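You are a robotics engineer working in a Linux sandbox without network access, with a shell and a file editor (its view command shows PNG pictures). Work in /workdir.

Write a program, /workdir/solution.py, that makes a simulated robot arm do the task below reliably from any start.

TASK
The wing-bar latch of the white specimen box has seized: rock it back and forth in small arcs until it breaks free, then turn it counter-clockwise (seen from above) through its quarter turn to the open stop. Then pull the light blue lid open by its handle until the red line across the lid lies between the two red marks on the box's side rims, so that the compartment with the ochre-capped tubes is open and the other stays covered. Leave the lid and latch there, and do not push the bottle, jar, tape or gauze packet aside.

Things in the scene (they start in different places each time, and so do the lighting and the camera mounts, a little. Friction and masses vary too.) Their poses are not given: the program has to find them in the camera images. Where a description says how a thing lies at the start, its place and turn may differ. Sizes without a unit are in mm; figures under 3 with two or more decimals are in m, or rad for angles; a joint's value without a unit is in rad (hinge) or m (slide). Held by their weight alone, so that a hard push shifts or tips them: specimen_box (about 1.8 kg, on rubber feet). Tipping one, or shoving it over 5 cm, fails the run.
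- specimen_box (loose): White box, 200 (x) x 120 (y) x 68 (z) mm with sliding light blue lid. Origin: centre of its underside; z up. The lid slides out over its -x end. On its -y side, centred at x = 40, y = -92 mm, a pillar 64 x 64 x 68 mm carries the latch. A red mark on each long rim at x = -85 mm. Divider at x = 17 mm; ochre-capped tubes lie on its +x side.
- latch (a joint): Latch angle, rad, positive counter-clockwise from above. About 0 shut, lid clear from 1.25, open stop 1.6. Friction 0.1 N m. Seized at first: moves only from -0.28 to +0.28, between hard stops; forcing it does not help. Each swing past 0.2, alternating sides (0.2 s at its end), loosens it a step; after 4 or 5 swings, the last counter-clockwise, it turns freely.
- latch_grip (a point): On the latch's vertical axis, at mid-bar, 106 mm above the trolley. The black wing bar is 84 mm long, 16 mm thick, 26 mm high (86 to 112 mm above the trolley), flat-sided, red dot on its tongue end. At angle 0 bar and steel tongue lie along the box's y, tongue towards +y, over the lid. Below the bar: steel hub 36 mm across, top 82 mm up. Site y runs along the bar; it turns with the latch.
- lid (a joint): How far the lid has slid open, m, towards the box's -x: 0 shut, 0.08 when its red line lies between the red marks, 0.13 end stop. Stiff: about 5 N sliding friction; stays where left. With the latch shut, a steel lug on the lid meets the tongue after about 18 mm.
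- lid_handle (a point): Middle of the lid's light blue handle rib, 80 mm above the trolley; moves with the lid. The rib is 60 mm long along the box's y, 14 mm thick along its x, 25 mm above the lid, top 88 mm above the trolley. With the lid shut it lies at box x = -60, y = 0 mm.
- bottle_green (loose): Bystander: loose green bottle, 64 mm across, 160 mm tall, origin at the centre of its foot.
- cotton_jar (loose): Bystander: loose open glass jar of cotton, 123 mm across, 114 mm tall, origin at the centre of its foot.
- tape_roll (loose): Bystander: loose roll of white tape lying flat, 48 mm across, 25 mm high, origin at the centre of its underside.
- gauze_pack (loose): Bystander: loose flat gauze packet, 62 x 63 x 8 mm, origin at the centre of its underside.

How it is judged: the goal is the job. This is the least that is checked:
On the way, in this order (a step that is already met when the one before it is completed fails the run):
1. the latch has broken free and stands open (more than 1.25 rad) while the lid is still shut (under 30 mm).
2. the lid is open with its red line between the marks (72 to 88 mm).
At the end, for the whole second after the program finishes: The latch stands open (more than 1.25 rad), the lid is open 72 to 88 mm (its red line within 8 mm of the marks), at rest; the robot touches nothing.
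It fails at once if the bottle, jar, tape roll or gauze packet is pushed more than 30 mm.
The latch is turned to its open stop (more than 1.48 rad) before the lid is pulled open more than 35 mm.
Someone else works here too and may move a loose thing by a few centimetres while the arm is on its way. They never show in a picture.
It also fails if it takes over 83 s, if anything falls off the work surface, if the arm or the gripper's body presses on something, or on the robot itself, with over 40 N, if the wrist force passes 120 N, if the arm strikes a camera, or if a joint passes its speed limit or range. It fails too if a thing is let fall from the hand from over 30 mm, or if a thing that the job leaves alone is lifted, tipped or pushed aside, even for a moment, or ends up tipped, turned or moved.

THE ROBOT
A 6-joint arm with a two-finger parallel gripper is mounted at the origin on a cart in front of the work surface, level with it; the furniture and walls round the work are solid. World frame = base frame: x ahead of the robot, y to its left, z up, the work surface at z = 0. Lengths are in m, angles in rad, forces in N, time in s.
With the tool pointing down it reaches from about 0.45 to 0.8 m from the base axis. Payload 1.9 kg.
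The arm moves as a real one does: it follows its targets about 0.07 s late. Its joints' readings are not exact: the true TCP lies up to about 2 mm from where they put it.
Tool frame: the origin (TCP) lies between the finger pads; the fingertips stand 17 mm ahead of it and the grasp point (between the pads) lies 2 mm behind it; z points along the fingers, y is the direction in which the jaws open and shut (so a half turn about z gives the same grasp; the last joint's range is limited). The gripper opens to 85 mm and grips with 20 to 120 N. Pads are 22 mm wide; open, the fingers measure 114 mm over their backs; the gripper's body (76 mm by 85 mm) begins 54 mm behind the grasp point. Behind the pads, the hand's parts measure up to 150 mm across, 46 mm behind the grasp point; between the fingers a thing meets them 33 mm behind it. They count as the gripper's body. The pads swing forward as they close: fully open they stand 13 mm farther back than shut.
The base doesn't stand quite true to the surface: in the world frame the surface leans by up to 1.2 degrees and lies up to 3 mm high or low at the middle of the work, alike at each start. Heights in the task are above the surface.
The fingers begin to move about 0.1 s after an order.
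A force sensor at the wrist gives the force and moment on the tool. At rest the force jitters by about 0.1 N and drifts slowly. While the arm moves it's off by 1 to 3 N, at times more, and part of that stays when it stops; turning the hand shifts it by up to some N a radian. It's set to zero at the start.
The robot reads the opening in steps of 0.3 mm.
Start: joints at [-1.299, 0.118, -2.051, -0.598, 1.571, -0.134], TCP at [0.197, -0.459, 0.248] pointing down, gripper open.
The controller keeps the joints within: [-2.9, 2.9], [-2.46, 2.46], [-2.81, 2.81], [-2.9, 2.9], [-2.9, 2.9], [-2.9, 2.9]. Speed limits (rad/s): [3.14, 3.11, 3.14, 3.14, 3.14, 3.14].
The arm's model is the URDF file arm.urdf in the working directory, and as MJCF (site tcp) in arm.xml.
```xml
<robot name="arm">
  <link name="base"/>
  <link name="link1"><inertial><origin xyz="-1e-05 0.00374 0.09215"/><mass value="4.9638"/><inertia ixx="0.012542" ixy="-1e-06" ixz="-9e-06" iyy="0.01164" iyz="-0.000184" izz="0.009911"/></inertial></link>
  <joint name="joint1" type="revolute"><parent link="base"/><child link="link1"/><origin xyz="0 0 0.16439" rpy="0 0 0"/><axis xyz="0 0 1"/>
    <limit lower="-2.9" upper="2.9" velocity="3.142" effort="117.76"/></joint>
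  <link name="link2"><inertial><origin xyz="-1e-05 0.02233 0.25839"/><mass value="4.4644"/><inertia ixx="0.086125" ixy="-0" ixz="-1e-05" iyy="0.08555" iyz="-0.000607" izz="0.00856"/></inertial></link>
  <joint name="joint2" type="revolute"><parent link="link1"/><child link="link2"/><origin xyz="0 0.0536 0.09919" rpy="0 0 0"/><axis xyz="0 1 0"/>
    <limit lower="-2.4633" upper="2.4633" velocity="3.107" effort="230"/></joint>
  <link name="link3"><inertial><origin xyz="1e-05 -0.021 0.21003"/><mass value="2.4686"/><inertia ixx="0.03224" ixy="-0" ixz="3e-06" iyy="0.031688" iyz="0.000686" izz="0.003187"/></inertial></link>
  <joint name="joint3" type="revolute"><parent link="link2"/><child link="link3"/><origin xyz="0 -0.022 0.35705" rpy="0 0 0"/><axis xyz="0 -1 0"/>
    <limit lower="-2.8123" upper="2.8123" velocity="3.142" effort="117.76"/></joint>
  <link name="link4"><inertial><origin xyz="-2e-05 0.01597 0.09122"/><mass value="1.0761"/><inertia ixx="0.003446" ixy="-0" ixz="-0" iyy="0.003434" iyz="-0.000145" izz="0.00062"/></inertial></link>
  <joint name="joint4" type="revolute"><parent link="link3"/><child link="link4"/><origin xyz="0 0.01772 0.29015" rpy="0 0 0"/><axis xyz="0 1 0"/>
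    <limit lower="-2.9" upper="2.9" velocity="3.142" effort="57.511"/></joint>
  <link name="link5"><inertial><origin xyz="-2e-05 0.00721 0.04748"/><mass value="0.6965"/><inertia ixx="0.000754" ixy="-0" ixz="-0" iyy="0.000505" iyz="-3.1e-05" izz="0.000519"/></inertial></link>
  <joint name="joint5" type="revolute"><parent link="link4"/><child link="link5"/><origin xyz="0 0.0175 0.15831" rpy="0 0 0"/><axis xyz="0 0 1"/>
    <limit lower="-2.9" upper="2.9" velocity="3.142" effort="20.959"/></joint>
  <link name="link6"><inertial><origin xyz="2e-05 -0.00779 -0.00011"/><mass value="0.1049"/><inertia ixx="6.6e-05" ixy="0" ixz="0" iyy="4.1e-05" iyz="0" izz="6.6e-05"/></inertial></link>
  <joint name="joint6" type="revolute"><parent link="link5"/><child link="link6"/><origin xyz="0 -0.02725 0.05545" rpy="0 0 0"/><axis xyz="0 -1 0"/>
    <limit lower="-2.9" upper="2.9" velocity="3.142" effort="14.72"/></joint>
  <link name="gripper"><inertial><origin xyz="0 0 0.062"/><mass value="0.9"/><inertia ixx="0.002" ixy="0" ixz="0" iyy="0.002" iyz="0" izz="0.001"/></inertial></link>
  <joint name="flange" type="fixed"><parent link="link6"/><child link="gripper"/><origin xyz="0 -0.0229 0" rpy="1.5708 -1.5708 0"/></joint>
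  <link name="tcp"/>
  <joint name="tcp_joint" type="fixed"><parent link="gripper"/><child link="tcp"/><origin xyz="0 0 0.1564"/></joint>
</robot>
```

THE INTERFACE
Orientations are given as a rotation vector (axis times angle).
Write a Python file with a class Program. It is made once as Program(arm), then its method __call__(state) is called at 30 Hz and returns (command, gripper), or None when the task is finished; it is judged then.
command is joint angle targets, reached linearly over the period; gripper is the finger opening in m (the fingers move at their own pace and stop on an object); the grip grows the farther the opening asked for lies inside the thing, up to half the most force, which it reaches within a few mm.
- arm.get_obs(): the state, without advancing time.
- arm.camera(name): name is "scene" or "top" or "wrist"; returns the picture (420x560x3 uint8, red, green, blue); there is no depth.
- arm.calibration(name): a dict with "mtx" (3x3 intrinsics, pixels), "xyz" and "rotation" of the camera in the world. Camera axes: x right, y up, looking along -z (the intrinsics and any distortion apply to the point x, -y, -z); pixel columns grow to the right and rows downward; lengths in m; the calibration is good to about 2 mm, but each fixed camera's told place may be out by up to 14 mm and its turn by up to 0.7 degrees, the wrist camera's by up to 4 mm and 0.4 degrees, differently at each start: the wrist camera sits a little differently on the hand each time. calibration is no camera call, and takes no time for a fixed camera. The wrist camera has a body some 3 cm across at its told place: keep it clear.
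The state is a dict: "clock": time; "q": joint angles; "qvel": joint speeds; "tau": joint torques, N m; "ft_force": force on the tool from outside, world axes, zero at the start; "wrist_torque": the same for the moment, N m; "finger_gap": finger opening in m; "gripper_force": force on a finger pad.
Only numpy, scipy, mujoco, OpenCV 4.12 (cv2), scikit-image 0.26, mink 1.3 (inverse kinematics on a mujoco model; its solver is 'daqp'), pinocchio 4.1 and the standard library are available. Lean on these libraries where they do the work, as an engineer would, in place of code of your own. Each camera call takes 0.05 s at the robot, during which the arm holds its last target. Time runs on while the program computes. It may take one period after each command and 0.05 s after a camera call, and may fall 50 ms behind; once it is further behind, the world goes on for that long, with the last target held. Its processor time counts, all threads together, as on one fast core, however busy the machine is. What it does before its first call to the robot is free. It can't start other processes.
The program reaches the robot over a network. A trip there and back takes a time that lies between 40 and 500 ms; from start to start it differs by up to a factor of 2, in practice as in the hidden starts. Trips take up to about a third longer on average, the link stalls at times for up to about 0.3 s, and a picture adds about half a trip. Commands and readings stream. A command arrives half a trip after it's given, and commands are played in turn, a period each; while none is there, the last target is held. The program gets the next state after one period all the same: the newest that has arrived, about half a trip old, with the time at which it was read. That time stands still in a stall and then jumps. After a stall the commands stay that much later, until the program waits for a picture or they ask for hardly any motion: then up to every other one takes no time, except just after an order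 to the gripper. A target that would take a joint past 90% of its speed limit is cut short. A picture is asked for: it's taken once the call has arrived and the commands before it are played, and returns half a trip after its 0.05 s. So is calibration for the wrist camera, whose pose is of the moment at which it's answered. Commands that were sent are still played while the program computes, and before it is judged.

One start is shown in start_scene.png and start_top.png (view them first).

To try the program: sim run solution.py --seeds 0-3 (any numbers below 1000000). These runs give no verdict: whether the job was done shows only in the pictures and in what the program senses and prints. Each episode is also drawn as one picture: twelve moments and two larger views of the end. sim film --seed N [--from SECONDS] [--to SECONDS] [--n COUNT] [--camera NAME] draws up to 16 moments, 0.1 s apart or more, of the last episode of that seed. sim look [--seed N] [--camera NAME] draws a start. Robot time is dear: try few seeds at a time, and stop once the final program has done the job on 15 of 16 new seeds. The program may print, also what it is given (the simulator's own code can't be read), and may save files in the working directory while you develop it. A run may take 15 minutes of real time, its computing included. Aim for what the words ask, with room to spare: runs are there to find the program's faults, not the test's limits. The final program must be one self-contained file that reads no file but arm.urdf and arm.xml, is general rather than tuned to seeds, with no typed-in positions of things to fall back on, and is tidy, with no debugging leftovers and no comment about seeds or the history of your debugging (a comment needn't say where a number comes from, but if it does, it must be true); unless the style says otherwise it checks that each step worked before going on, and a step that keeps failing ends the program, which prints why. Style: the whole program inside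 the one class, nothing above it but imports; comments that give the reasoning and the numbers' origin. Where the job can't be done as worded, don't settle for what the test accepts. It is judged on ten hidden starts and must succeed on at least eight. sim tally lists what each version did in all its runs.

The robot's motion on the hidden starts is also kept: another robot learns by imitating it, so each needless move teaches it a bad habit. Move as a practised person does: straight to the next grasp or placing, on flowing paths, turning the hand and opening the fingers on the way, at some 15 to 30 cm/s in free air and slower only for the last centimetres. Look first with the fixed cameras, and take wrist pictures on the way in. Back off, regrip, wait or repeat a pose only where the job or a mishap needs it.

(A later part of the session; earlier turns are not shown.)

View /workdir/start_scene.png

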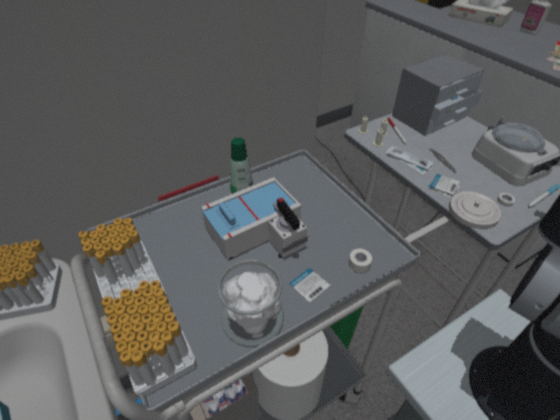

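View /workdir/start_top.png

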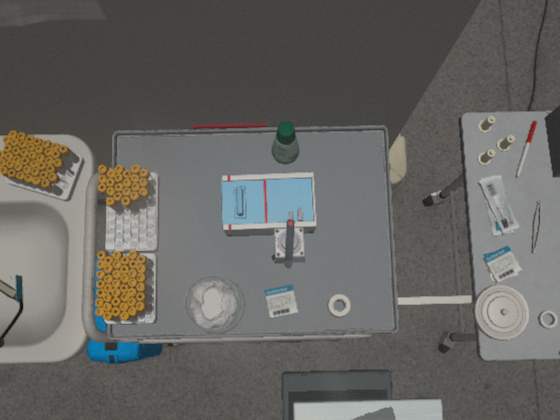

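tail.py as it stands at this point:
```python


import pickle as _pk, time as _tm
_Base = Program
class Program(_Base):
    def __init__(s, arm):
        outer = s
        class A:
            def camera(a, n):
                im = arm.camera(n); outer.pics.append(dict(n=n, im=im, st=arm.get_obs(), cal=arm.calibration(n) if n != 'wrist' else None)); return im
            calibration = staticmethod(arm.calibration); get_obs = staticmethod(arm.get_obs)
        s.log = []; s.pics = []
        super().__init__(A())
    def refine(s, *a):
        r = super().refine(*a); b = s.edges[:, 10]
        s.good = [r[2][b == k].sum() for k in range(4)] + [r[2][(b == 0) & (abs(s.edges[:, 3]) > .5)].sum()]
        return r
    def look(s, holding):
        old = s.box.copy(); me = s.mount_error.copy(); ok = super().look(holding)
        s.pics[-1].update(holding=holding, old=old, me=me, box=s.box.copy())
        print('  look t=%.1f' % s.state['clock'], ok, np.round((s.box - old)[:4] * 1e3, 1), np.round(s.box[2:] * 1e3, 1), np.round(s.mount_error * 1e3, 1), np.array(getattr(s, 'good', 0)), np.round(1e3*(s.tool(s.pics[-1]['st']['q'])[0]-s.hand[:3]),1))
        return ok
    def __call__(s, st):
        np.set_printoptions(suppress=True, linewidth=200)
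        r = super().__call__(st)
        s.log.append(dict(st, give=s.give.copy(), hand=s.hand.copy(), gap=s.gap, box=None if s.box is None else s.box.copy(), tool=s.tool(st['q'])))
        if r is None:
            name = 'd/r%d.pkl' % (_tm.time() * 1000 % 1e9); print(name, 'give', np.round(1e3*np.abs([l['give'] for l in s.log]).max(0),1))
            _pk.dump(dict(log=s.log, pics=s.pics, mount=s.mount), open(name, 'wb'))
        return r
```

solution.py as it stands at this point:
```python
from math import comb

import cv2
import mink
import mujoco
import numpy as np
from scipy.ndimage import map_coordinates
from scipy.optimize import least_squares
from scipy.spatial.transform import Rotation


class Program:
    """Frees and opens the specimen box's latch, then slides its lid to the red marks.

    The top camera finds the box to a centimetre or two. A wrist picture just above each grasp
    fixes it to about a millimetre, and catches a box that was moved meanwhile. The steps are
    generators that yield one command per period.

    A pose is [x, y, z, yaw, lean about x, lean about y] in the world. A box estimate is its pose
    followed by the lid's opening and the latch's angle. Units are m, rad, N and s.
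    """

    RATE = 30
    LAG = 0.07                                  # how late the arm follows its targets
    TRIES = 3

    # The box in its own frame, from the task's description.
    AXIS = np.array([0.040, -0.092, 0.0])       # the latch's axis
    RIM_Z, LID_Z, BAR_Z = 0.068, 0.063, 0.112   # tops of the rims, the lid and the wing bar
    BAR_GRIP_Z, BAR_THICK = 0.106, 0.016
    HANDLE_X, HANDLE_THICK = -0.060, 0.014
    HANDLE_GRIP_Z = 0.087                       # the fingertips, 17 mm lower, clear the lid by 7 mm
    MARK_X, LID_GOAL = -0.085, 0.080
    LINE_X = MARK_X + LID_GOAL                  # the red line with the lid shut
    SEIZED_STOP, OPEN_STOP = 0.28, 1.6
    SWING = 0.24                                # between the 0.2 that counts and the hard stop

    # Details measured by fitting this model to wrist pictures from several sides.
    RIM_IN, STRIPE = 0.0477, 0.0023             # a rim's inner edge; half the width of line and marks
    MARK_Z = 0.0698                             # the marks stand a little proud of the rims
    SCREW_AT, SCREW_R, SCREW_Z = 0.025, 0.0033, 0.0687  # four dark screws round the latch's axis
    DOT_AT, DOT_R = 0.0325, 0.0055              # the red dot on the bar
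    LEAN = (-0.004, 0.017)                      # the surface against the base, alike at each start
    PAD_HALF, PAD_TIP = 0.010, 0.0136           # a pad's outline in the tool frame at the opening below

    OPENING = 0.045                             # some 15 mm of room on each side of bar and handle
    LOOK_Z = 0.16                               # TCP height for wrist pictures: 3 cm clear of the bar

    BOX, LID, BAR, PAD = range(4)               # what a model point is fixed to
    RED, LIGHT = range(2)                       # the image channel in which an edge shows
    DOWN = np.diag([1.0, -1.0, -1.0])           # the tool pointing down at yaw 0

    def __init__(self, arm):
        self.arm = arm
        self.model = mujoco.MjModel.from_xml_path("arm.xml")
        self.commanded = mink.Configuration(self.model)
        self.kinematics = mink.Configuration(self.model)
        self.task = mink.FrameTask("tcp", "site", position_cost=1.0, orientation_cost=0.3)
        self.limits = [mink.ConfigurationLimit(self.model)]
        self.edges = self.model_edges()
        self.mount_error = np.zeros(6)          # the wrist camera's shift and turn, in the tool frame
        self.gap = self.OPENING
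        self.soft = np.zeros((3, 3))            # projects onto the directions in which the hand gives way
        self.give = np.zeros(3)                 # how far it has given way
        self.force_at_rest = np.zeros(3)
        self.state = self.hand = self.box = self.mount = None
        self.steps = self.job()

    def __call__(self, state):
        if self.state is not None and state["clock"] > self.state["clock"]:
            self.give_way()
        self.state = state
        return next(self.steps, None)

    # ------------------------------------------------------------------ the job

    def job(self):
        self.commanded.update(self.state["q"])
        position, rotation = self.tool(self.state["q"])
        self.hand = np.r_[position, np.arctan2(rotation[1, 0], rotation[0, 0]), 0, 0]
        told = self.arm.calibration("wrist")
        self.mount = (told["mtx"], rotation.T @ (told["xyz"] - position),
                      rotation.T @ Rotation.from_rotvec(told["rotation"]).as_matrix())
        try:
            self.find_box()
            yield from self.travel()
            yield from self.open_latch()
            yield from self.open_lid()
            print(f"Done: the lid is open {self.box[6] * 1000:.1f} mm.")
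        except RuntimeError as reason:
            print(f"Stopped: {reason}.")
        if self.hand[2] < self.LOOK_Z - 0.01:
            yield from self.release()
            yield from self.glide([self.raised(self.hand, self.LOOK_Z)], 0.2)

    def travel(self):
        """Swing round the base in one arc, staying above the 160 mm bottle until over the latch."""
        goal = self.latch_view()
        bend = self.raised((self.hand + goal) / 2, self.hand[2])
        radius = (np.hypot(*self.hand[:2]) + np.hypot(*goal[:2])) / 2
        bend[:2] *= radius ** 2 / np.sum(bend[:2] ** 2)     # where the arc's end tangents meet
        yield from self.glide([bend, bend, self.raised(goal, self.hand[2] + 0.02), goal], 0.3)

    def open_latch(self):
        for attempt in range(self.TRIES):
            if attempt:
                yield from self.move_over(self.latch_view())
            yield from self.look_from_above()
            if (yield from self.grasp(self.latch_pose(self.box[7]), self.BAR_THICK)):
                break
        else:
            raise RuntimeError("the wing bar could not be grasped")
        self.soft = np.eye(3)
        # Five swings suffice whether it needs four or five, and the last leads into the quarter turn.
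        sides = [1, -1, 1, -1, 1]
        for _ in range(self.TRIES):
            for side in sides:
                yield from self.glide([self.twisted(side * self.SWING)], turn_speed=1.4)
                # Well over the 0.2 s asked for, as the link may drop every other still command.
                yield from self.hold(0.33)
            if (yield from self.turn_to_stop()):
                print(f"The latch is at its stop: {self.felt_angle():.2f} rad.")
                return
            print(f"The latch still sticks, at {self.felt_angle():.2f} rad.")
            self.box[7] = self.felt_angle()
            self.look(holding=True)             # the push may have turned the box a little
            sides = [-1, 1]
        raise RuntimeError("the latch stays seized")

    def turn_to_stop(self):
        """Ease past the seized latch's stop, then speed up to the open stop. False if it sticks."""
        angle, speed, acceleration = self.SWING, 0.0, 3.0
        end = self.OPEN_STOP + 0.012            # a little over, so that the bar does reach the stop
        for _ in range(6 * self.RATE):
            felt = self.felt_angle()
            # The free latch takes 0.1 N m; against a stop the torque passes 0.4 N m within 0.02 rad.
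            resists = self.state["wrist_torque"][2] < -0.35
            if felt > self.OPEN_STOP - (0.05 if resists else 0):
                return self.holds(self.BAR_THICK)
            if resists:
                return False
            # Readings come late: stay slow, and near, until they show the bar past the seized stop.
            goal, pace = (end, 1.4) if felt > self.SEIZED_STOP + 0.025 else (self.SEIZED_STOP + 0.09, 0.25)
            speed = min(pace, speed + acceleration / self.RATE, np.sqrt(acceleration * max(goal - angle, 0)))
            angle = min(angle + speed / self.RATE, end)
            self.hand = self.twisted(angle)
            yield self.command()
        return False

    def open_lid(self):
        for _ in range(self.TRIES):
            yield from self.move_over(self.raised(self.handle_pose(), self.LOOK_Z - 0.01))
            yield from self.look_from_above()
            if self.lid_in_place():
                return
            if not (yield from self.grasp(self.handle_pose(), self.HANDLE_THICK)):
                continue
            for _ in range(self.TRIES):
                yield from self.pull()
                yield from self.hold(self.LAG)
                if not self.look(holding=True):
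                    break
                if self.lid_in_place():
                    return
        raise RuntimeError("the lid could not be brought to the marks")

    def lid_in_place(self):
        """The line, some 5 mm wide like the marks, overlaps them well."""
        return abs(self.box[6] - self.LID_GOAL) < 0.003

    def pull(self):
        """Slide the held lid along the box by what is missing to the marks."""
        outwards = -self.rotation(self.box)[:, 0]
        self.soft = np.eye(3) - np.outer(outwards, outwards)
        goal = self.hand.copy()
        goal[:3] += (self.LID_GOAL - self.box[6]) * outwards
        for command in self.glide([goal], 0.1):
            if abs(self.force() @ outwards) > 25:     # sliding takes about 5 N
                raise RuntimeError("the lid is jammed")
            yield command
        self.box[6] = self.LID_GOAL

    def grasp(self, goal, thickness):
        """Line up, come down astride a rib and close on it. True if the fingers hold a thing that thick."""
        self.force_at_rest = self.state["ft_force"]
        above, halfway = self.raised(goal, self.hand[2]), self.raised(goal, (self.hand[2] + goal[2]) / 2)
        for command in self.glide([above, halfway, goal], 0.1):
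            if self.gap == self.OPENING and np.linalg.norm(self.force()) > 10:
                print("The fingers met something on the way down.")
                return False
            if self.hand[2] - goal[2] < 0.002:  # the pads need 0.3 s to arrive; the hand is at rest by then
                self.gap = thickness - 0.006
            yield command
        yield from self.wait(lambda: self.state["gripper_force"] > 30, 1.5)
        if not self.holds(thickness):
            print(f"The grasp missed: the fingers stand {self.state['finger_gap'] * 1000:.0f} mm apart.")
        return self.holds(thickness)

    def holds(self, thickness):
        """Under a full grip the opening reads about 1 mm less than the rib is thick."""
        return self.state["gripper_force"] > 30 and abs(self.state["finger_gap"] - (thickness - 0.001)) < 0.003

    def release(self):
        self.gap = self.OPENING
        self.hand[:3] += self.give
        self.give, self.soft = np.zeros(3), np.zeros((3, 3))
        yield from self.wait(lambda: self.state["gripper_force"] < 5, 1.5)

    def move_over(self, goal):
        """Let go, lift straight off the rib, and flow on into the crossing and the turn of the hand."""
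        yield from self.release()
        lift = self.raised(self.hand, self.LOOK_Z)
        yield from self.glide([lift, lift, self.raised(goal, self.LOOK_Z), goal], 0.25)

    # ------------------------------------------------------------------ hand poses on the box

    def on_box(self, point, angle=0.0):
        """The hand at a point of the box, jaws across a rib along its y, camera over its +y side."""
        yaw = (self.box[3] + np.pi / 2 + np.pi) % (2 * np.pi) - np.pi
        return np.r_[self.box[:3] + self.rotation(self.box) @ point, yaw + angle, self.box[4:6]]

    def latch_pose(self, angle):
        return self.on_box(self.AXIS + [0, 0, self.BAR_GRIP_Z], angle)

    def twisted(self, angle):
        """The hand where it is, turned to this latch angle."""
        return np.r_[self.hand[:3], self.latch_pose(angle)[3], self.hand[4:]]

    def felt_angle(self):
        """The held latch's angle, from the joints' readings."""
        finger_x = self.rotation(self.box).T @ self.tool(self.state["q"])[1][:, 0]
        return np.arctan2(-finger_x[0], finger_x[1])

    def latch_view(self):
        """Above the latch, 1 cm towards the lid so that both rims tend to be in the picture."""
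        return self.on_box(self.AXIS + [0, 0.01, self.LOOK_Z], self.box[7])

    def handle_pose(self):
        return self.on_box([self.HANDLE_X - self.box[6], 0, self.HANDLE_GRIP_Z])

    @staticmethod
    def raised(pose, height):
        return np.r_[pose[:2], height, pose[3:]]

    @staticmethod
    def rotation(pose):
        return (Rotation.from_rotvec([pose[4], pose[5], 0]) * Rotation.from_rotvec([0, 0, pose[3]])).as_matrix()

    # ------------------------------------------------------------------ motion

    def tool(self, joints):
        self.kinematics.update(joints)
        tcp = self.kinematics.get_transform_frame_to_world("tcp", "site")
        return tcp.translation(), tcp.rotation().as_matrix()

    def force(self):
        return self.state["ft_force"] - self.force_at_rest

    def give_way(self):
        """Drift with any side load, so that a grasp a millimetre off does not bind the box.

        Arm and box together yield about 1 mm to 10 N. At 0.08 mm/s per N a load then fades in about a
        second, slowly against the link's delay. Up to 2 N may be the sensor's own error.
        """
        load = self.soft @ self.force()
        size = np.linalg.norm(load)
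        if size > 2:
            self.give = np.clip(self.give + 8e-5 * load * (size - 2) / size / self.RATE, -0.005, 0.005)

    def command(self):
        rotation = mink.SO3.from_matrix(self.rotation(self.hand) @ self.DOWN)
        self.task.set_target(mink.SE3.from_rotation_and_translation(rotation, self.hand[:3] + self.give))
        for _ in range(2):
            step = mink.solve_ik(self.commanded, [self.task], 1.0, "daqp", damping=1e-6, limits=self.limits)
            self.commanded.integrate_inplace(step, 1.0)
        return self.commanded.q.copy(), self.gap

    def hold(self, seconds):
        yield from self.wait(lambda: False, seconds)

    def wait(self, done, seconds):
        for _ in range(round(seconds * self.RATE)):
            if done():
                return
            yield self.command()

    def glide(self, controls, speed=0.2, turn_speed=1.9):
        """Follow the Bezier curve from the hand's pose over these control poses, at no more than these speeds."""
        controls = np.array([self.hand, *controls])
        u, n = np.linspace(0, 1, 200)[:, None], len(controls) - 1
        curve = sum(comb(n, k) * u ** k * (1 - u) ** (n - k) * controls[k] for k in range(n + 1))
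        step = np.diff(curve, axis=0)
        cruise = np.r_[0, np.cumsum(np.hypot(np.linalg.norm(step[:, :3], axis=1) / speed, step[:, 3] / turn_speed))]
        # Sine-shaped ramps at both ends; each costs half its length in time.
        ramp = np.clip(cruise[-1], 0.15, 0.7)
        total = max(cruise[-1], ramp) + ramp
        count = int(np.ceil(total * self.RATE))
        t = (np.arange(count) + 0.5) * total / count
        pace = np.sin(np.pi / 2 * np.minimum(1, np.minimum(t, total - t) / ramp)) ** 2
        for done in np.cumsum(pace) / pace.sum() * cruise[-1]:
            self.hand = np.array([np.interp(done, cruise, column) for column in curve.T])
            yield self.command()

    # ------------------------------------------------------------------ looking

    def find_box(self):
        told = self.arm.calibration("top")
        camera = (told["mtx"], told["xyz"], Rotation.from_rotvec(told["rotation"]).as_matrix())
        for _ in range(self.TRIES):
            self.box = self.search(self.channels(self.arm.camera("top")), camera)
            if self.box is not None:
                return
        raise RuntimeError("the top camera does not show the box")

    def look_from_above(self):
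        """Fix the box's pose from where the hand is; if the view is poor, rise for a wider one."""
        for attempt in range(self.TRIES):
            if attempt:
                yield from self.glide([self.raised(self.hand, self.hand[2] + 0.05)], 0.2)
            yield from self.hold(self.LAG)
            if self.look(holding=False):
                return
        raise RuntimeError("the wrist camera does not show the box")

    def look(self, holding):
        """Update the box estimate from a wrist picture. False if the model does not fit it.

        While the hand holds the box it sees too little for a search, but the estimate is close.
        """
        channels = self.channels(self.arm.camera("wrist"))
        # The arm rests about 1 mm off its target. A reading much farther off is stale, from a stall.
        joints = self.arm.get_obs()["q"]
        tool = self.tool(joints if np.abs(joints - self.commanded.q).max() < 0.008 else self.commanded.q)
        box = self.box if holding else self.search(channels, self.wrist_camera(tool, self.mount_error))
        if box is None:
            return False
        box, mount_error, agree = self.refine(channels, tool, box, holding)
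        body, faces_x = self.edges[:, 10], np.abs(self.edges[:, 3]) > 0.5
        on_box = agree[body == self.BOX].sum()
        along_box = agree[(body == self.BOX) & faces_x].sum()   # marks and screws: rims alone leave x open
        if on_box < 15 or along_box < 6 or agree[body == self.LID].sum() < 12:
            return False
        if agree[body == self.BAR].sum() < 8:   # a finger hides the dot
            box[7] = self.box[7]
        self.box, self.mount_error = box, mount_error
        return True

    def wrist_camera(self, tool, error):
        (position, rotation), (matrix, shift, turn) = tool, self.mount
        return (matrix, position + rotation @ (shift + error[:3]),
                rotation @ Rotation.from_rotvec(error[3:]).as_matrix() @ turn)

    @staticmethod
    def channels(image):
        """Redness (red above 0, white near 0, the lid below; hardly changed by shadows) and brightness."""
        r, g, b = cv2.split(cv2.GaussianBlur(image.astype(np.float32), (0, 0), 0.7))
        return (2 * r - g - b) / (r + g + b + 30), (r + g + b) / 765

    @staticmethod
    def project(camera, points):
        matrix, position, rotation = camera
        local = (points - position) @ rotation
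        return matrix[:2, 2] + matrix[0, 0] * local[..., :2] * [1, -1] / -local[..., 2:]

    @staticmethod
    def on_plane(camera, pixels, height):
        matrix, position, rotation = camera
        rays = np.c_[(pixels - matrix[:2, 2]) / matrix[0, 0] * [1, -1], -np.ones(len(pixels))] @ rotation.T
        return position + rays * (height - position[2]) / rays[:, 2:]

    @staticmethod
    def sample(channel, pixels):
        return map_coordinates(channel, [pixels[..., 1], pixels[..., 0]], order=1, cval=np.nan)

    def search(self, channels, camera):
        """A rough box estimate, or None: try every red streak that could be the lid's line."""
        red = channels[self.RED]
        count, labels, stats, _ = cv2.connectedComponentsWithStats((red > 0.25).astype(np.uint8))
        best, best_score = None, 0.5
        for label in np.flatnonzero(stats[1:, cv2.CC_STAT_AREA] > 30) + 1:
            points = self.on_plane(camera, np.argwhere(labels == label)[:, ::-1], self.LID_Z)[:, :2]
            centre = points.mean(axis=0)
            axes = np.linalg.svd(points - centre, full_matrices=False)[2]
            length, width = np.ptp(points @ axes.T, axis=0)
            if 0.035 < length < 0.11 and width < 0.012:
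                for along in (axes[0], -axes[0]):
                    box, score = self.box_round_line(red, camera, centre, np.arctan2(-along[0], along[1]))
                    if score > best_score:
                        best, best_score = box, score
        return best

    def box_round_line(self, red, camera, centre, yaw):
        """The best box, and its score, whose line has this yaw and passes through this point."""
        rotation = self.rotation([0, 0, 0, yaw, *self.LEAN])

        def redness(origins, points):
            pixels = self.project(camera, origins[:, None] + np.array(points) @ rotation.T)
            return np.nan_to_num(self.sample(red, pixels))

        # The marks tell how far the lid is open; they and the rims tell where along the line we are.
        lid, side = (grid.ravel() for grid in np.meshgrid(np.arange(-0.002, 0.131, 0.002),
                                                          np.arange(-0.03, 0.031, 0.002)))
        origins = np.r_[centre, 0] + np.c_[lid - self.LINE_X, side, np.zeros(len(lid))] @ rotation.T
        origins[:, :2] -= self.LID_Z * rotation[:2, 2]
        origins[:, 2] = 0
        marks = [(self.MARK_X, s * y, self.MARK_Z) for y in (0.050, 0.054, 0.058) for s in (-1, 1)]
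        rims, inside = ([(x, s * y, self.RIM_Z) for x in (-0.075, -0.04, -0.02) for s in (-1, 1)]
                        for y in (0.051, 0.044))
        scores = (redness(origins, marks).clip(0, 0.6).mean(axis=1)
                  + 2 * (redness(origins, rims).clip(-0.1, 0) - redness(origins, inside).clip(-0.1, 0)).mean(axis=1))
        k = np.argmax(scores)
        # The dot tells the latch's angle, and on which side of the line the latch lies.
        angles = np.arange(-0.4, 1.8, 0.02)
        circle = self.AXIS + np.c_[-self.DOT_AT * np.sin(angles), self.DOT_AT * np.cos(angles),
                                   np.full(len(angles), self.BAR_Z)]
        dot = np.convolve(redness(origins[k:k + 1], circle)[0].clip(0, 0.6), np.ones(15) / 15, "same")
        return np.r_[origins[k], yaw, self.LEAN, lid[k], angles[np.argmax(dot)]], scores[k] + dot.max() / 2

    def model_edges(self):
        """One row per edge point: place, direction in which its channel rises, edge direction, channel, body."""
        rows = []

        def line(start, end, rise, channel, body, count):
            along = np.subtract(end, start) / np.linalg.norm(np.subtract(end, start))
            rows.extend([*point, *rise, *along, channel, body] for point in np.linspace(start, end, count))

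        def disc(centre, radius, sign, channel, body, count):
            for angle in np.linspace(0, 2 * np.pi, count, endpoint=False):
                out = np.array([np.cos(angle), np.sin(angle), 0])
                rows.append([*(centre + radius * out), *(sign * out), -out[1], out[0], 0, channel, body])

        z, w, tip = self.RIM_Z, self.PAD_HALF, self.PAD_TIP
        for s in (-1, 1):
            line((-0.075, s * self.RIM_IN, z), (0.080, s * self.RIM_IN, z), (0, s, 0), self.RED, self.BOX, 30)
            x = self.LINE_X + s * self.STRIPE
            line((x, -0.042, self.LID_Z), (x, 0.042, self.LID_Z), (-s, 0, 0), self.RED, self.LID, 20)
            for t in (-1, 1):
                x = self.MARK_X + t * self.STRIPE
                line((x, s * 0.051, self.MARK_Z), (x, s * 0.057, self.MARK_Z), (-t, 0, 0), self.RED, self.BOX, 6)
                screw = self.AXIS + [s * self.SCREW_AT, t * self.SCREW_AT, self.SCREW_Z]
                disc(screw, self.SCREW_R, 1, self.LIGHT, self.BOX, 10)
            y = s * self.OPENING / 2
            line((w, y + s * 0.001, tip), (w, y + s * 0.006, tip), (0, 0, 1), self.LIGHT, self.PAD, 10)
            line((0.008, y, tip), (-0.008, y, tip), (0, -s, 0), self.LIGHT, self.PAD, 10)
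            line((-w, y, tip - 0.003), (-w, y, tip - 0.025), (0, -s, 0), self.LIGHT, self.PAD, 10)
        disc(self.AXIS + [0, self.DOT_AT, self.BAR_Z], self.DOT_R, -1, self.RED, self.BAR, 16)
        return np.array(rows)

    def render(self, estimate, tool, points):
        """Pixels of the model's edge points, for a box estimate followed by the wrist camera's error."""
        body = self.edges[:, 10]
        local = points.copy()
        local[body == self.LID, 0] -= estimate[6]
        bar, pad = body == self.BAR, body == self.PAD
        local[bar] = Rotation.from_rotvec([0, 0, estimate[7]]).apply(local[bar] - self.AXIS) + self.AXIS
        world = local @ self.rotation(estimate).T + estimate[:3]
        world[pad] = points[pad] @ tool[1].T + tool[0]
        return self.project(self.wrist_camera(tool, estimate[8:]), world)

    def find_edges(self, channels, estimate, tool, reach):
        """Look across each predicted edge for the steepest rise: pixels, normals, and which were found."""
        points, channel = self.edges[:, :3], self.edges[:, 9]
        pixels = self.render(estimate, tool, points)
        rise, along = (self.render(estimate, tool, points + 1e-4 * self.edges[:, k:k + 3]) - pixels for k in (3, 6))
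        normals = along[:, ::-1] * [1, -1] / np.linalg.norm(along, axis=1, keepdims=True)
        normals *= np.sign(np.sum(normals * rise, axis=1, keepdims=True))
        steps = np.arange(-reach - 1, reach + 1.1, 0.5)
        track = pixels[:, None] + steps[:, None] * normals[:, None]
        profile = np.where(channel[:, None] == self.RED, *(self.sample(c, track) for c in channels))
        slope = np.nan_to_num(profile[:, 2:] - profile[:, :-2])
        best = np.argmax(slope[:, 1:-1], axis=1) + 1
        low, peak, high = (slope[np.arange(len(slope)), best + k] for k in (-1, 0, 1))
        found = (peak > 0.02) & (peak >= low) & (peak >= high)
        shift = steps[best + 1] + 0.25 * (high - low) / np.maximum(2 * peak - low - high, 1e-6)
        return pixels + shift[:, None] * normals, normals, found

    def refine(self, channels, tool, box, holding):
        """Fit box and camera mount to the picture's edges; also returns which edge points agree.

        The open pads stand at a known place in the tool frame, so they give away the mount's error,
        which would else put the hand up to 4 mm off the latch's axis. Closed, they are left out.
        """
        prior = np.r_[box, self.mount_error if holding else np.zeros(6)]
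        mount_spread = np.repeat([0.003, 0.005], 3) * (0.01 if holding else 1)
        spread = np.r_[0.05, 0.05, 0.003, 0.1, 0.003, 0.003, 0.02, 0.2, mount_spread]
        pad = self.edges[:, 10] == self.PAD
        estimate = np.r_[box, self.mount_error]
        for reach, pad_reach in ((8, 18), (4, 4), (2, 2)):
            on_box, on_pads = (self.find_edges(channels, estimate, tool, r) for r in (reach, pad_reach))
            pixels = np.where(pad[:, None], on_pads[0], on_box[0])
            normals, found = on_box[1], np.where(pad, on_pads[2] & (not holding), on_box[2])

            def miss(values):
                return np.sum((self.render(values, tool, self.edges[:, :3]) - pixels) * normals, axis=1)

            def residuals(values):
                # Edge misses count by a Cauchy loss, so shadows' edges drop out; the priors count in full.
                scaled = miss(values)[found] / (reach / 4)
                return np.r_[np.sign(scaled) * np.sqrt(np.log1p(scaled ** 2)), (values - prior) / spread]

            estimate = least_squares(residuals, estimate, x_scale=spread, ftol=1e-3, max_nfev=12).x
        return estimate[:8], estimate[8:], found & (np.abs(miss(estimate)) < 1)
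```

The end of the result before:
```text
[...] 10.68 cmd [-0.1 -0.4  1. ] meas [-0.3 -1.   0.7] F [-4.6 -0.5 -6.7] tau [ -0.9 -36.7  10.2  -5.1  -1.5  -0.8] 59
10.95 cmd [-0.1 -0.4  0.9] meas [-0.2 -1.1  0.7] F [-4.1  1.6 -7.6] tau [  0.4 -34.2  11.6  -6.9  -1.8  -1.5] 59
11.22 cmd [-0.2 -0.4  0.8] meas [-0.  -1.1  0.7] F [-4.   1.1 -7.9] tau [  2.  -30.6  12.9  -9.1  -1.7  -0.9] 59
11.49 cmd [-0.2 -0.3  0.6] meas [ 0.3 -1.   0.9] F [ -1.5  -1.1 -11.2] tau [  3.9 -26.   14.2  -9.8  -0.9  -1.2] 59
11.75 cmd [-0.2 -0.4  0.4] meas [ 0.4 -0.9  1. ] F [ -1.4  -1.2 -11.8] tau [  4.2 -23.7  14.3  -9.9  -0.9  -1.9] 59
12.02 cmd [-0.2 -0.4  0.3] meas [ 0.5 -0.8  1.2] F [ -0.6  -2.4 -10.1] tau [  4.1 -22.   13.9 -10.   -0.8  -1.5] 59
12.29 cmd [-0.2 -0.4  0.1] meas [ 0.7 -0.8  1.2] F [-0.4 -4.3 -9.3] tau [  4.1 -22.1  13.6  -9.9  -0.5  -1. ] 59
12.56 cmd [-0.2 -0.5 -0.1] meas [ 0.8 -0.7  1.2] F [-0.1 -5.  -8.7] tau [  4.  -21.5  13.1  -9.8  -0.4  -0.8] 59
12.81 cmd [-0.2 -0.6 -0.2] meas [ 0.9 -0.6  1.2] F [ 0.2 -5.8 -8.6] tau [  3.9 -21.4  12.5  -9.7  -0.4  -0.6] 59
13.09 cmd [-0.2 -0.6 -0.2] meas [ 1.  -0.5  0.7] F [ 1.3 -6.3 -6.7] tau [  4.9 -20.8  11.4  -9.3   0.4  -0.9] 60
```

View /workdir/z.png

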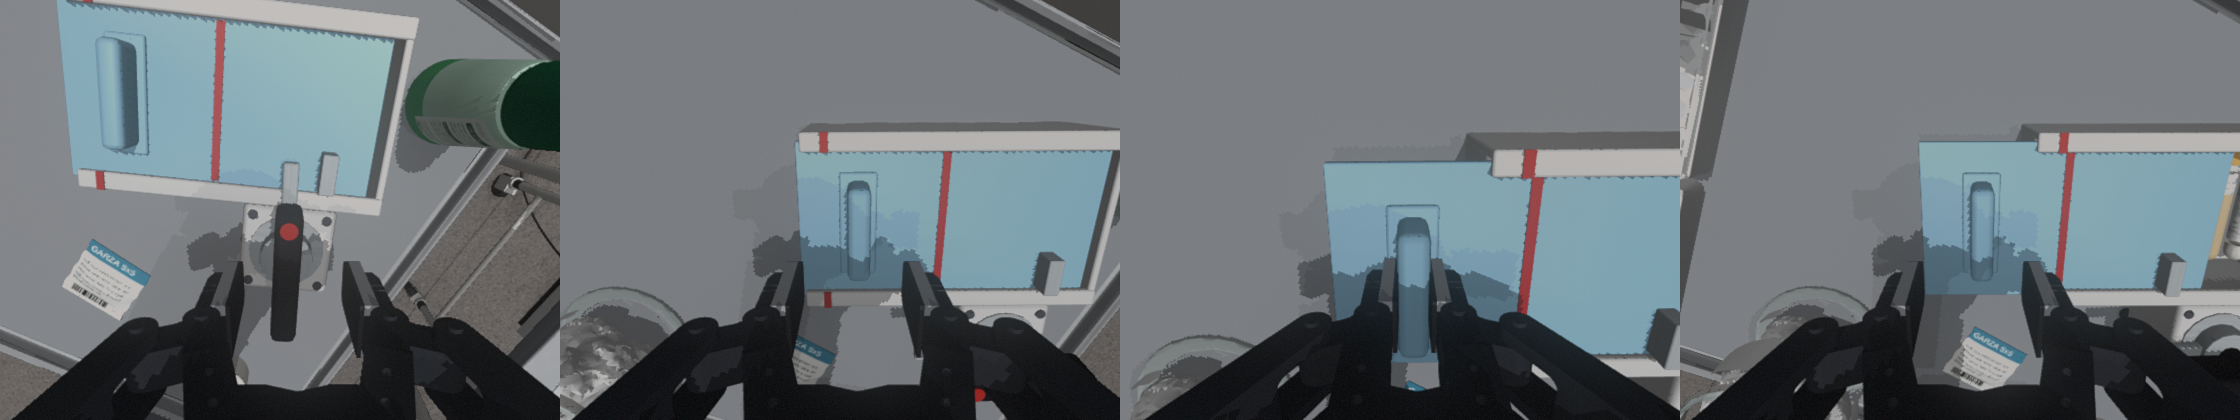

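```bash
cd /workdir; python3 - <<'E'
s=open('solution.py').read()
def rep(a,b):
    global s
    assert s.count(a)==1,a
    s=s.replace(a,b)
a=s.index("    def give_way(self):");b=s.index("    def command(self):")
s=s[:a]+'''    def give_way(self):
        """Yield like a spring of 20 N/mm, so that a grasp a millimetre off does not bind the box.

        The arm's own servo would keep building up force against any such mismatch. The spring is
        stiffer than the arm (3 to 10 N/mm) and smoothed over 0.2 s, so the link's delay can't make it ring.
        """
        self.give += (self.soft @ self.force() / 20e3 - self.give) / (0.2 * self.RATE)

'''+s[b:]
rep('''            yield from self.move_over(self.raised(self.handle_pose(), self.LOOK_Z - 0.01))
''','''            yield from self.move_over(self.handle_view())
''')
rep('''    @staticmethod
    def raised(''','''    def handle_view(self):
        """Above the handle and 15 mm short of it, so that the hand arrives moving the way it will pull.

        A joint that has to reverse for the pull ends some 5 mm short, by its friction.
        """
        return self.on_box([self.HANDLE_X - self.box[6] + 0.015, 0, self.LOOK_Z - 0.01])

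    @staticmethod
    def raised(''')
rep('''                yield from self.hold(self.LAG)
                if not self.look(holding=True):
''','''                if not (yield from self.look(holding="lid")):
''')
rep('''        self.box[6] = self.LID_GOAL
''','')
rep('''            self.box[7] = self.felt_angle()
            self.look(holding=True)             # the push may have turned the box a little
''','''            yield from self.look(holding="latch")   # the push may have turned the box a little
''')
rep('''            yield from self.hold(self.LAG)
            if self.look(holding=False):
''','''            if (yield from self.look()):
''')
a=s.index("    def look(self, holding):");b=s.index("    def wrist_camera(")
s=s[:a]+'''    def look(self, holding=None):
        """Update the box estimate from a wrist picture. False if the model does not fit it."""
        yield from self.hold(self.LAG)
        channels = self.channels(self.arm.camera("wrist"))
        self.state = self.arm.get_obs()
        # A reading that still shows motion is older than the picture.
        yield from self.wait(lambda: np.abs(self.state["qvel"]).max() < 0.04, 1.0)
        tool = self.tool(self.state["q"])
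        # From a grasp the camera sees too little for a search, but the hand tells where the held part is.
        if holding == "latch":
            self.box[7] = self.felt_angle()
        elif holding == "lid":
            self.box[6] = self.HANDLE_X - (tool[0] - self.box[:3]) @ self.rotation(self.box)[:, 0]
        found = None if holding else self.search(channels, self.wrist_camera(tool, self.mount_error))
        box, mount_error, agree = self.refine(channels, tool, self.box if found is None else found, holding)
        body, faces_x = self.edges[:, 10], np.abs(self.edges[:, 3]) > 0.5
        on_box = agree[body == self.BOX].sum()
        along_box = agree[(body == self.BOX) & faces_x].sum()   # marks and screws: rims alone leave x open
        if on_box < 15 or along_box < 6 or agree[body == self.LID].sum() < 12:
            return False
        if agree[body == self.BAR].sum() < 10:  # a finger hides the dot
            box[7] = self.box[7]
        self.box, self.mount_error = box, mount_error
        return True

'''+s[b:]
rep("best, best_score = None, 0.5","best, best_score = None, 0.3            # one mark alone scores 0.3, the whole box about 1")
rep('''                print(f"The latch is at its stop: {self.felt_angle():.2f} rad.")
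''','''                self.box[7] = self.felt_angle()
                print(f"The latch is at its stop: {self.box[7]:.2f} rad.")
''')
open('solution.py','w').write(s)
t=open('tail.py').read().replace("def look(s, holding):","def look(s, holding=None):").replace("ok = super().look(holding)","ok = yield from super().look(holding)")
open('tail.py','w').write(t)
E
cat > t5.py <<'E'
# replay all saved wrist pictures through the current perception
import pickle,glob,numpy as np,time
from solution import *
np.set_printoptions(precision=1,suppress=True,linewidth=190)
class A:
    def camera(s,n):return s.x['im']
    def get_obs(s):return s.x['st']
def run(g):
    try:
        while True:next(g)
    except StopIteration as e:return e.value
if __name__=='__main__':
  for f in sorted(glob.glob('d/r*.pkl'))[6:]:
    r=pickle.load(open(f,'rb'));a=A();p=Program(a);p.command=lambda:0;p.mount=r['mount'];print(f)
    for x in r['pics'][1:]:
        a.x=x;p.box=x['old'].copy();p.mount_error=x['me'];h=x['holding'] and 'lid' or None
        print('  ',h,run(p.look(h)),p.box*1e3,abs(x['st']['qvel']).max().round(3))
E
python3 t5.py; cat solution.py tail.py > dev.py; sim run dev.py --seeds 9,7,11,12; python3 plot.py $(ls -t d/r*.pkl | head -4)
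```

View /workdir/z.png

```text
d/r214368435.pkl
   None True [  592.4   205.8    -0.1 -1686.     -3.5    15.6     4.4   -13.4] 0.008
   None True [  591.    206.2    -1.3 -1675.3    -5.7    16.6     3.6   -13.4] 0.011
   lid True [  590.4   204.     -2.7 -1674.6    -5.8    15.3    79.5  1650.2] 0.002
d/r214368830.pkl
   None True [  549.2   150.1     0.9 -2005.6    -3.4    15.9     1.2    -4.4] 0.003
   None True [  549.2   151.6    -1.  -1993.7    -4.9    16.6     0.3    -4.4] 0.011
   lid True [  547.9   149.3    -2.4 -1995.2    -5.5    15.5    80.3    -4.4] 0.004
d/r214369954.pkl
   None True [  574.9   181.4     0.  -1972.2    -2.1    16.5     7.3   -50.5] 0.003
   None True [  574.1   181.8    -1.1 -1974.6    -5.4    17.6     3.7   -50.5] 0.009
   lid True [  574.3   180.4    -2.6 -1984.5    -5.7    15.5    76.4  1652.3] 0.003
   lid True [  574.6   180.3    -2.1 -1981.8    -5.7    14.     79.8  1652.3] 0.003
d/r214385463.pkl
   None True [  611.3   121.5     0.4 -1165.8    -3.2    15.2     7.6    49.7] 0.002
   None True [  611.1   121.     -1.1 -1159.3    -5.4    15.9     3.3    49.7] 0.007
   lid True [  610.4   119.2    -2.7 -1158.9    -4.4    14.2    73.   1663.7] 0.005
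   None True [  610.3   120.2    -3.3 -1159.     -5.3    16.5    73.2  1663.7] 0.016
   None True [  611.6   120.8     0.3 -1158.9    -3.9    18.5    73.3  1663.7] 0.008
   lid True [  610.3   119.3    -3.2 -1159.3    -2.8    16.5    74.2  1645.5] 0.002
   None True [  610.4   120.1    -2.2 -1161.     -5.8    16.4    74.4  1645.5] 0.006
   None True [  610.7   120.7    -0.8 -1158.6    -4.2    18.1    74.4  1645.5] 0.007
   lid True [  610.3   119.3    -3.  -1159.6    -3.5    16.6    74.   1642.6] 0.002
seed 9: ran (21.82 s)
  peaks (forces smoothed over 0.04 s; joint_speed as a share of its limit): {'wrist_N': 31.35, 'joint_speed': 0.57}
  printed:
      look t=4.2 True [-11.2  -3.4   0.4  -3.4] [    0.4 -1165.8    -3.2    15.2     7.6    49.7] [ 1.1 -1.5  0.5  1.2 -5.4  0.9] [106  40  16  60  34] [0.3 0.7 0.6]
    The latch is at its stop: 1.60 rad.
      look t=15.6 True [-0.7  1.5 -2.1  0.6] [   -1.7 -1165.3    -4.5    15.4     3.2  1604.5] [ 1.  -1.4  0.1  1.7 -3.7  1.2] [69 34  0 55 17] [-0.4 -1.   0.2]
      look t=19.2 True [-0.1 -2.5 -0.4  0.6] [   -2.1 -1164.7    -3.4    13.7    78.6  1604.5] [ 1.  -1.4  0.1  1.7 -3.7  1.2] [29 31  0  0 12] [ 0.7 -1.9  0.2]
    Done: the lid is open 78.6 mm.
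    d/r214496541.pkl give [1.  0.3 1.1]
seed 7: ran (21.27 s, 0.05 s of it while the program computed)
  peaks (forces smoothed over 0.04 s; joint_speed as a share of its limit): {'wrist_N': 14.36, 'joint_speed': 0.52}
  printed:
      look t=4.2 True [-1.5  0.3  0.  -9.2] [    0.  -1972.2    -2.1    16.5     7.3   -50.5] [ 0.2  0.7  0.4 -3.6  1.8  2.7] [116  40  16  54  44] [0.1 0.7 0.6]
    The latch is at its stop: 1.60 rad.
      look t=15.4 True [-0.5  1.1 -1.7 -4.2] [   -1.7 -1976.4    -4.8    16.8     3.4  1601. ] [ 0.5  1.5  0.6 -0.1 -0.6  6.7] [74 35  2 55 20] [-0.5 -0.5  0.4]
      look t=18.8 True [-1.  -1.2 -0.2  0.8] [   -1.9 -1975.6    -4.8    15.2    79.7  1601. ] [ 0.5  1.5  0.6 -0.1 -0.6  6.7] [29 35  0  0 12] [-0.7 -0.2  0.6]
    Done: the lid is open 79.7 mm.
    d/r214496095.pkl give [0.3 0.3 0.6]
seed 11: ran (21.5 s)
  peaks (forces smoothed over 0.04 s; joint_speed as a share of its limit): {'wrist_N': 21.76, 'joint_speed': 0.5}
  printed:
      look t=4.4 True [18.3  1.3  0.7  0.7] [    0.7 -2173.3    -2.9    17.3     7.7   -91.3] [ 3.1 -1.3 -1.8  1.5  2.5 -2.3] [87 40 16 60 38] [0.  0.6 0.6]
    The latch is at its stop: 1.60 rad.
      look t=15.5 True [-0.2 -0.5 -2.5 -2. ] [   -1.8 -2175.3    -3.8    17.1     3.7  1601.9] [ 3.2 -1.1 -1.5  2.8  1.3 -1.8] [73 34  0 56 20] [-1.   0.8  0.3]
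      look t=19.0 True [-1.4  0.2 -0.3  2.2] [   -2.  -2173.1    -4.4    16.3    78.5  1601.9] [ 3.2 -1.1 -1.5  2.8  1.3 -1.8] [29 33  0  0 12] [-0.6 -0.2  0.6]
    Done: the lid is open 78.5 mm.
    d/r214497930.pkl give [0.4 0.4 0.8]
seed 12: ran (21.52 s)
  peaks (forces smoothed over 0.04 s; joint_speed as a share of its limit): {'wrist_N': 25.5, 'joint_speed': 0.55}
  printed:
      look t=4.1 True [ 3.8 -8.6 -0.5  2.2] [   -0.5 -1665.2    -2.4    16.1     2.    -48. ] [-0.9 -0.6  2.2 -3.9 -1.3 -2.1] [76 40 16 60 34] [ 0.5 -0.6  1.1]
    The latch is at its stop: 1.60 rad.
      look t=15.3 True [-0.3  1.1 -1.9 -0.6] [   -2.4 -1665.8    -4.7    16.5     1.2  1601.1] [-0.9 -0.1  2.2 -1.6 -1.  -0.9] [73 34  1 56 20] [-0.6 -1.2  0.4]
      look t=19.0 True [-1.1 -1.9 -0.8 -0.7] [   -3.2 -1666.5    -5.1    15.3    78.7  1601.1] [-0.9 -0.1  2.2 -1.6 -1.  -0.9] [28 32  0  0 12] [-0.6 -1.5  0.6]
    Done: the lid is open 78.7 mm.
    d/r214498725.pkl give [0.7 0.3 0.9]
seed 7 drawn, picture: /workdir/pics/film_30_7.png
seed 9 drawn, picture: /workdir/pics/film_30_9.png
seed 11 drawn, picture: /workdir/pics/film_30_11.png
seed 12 drawn, picture: /workdir/pics/film_30_12.png
4 run
```

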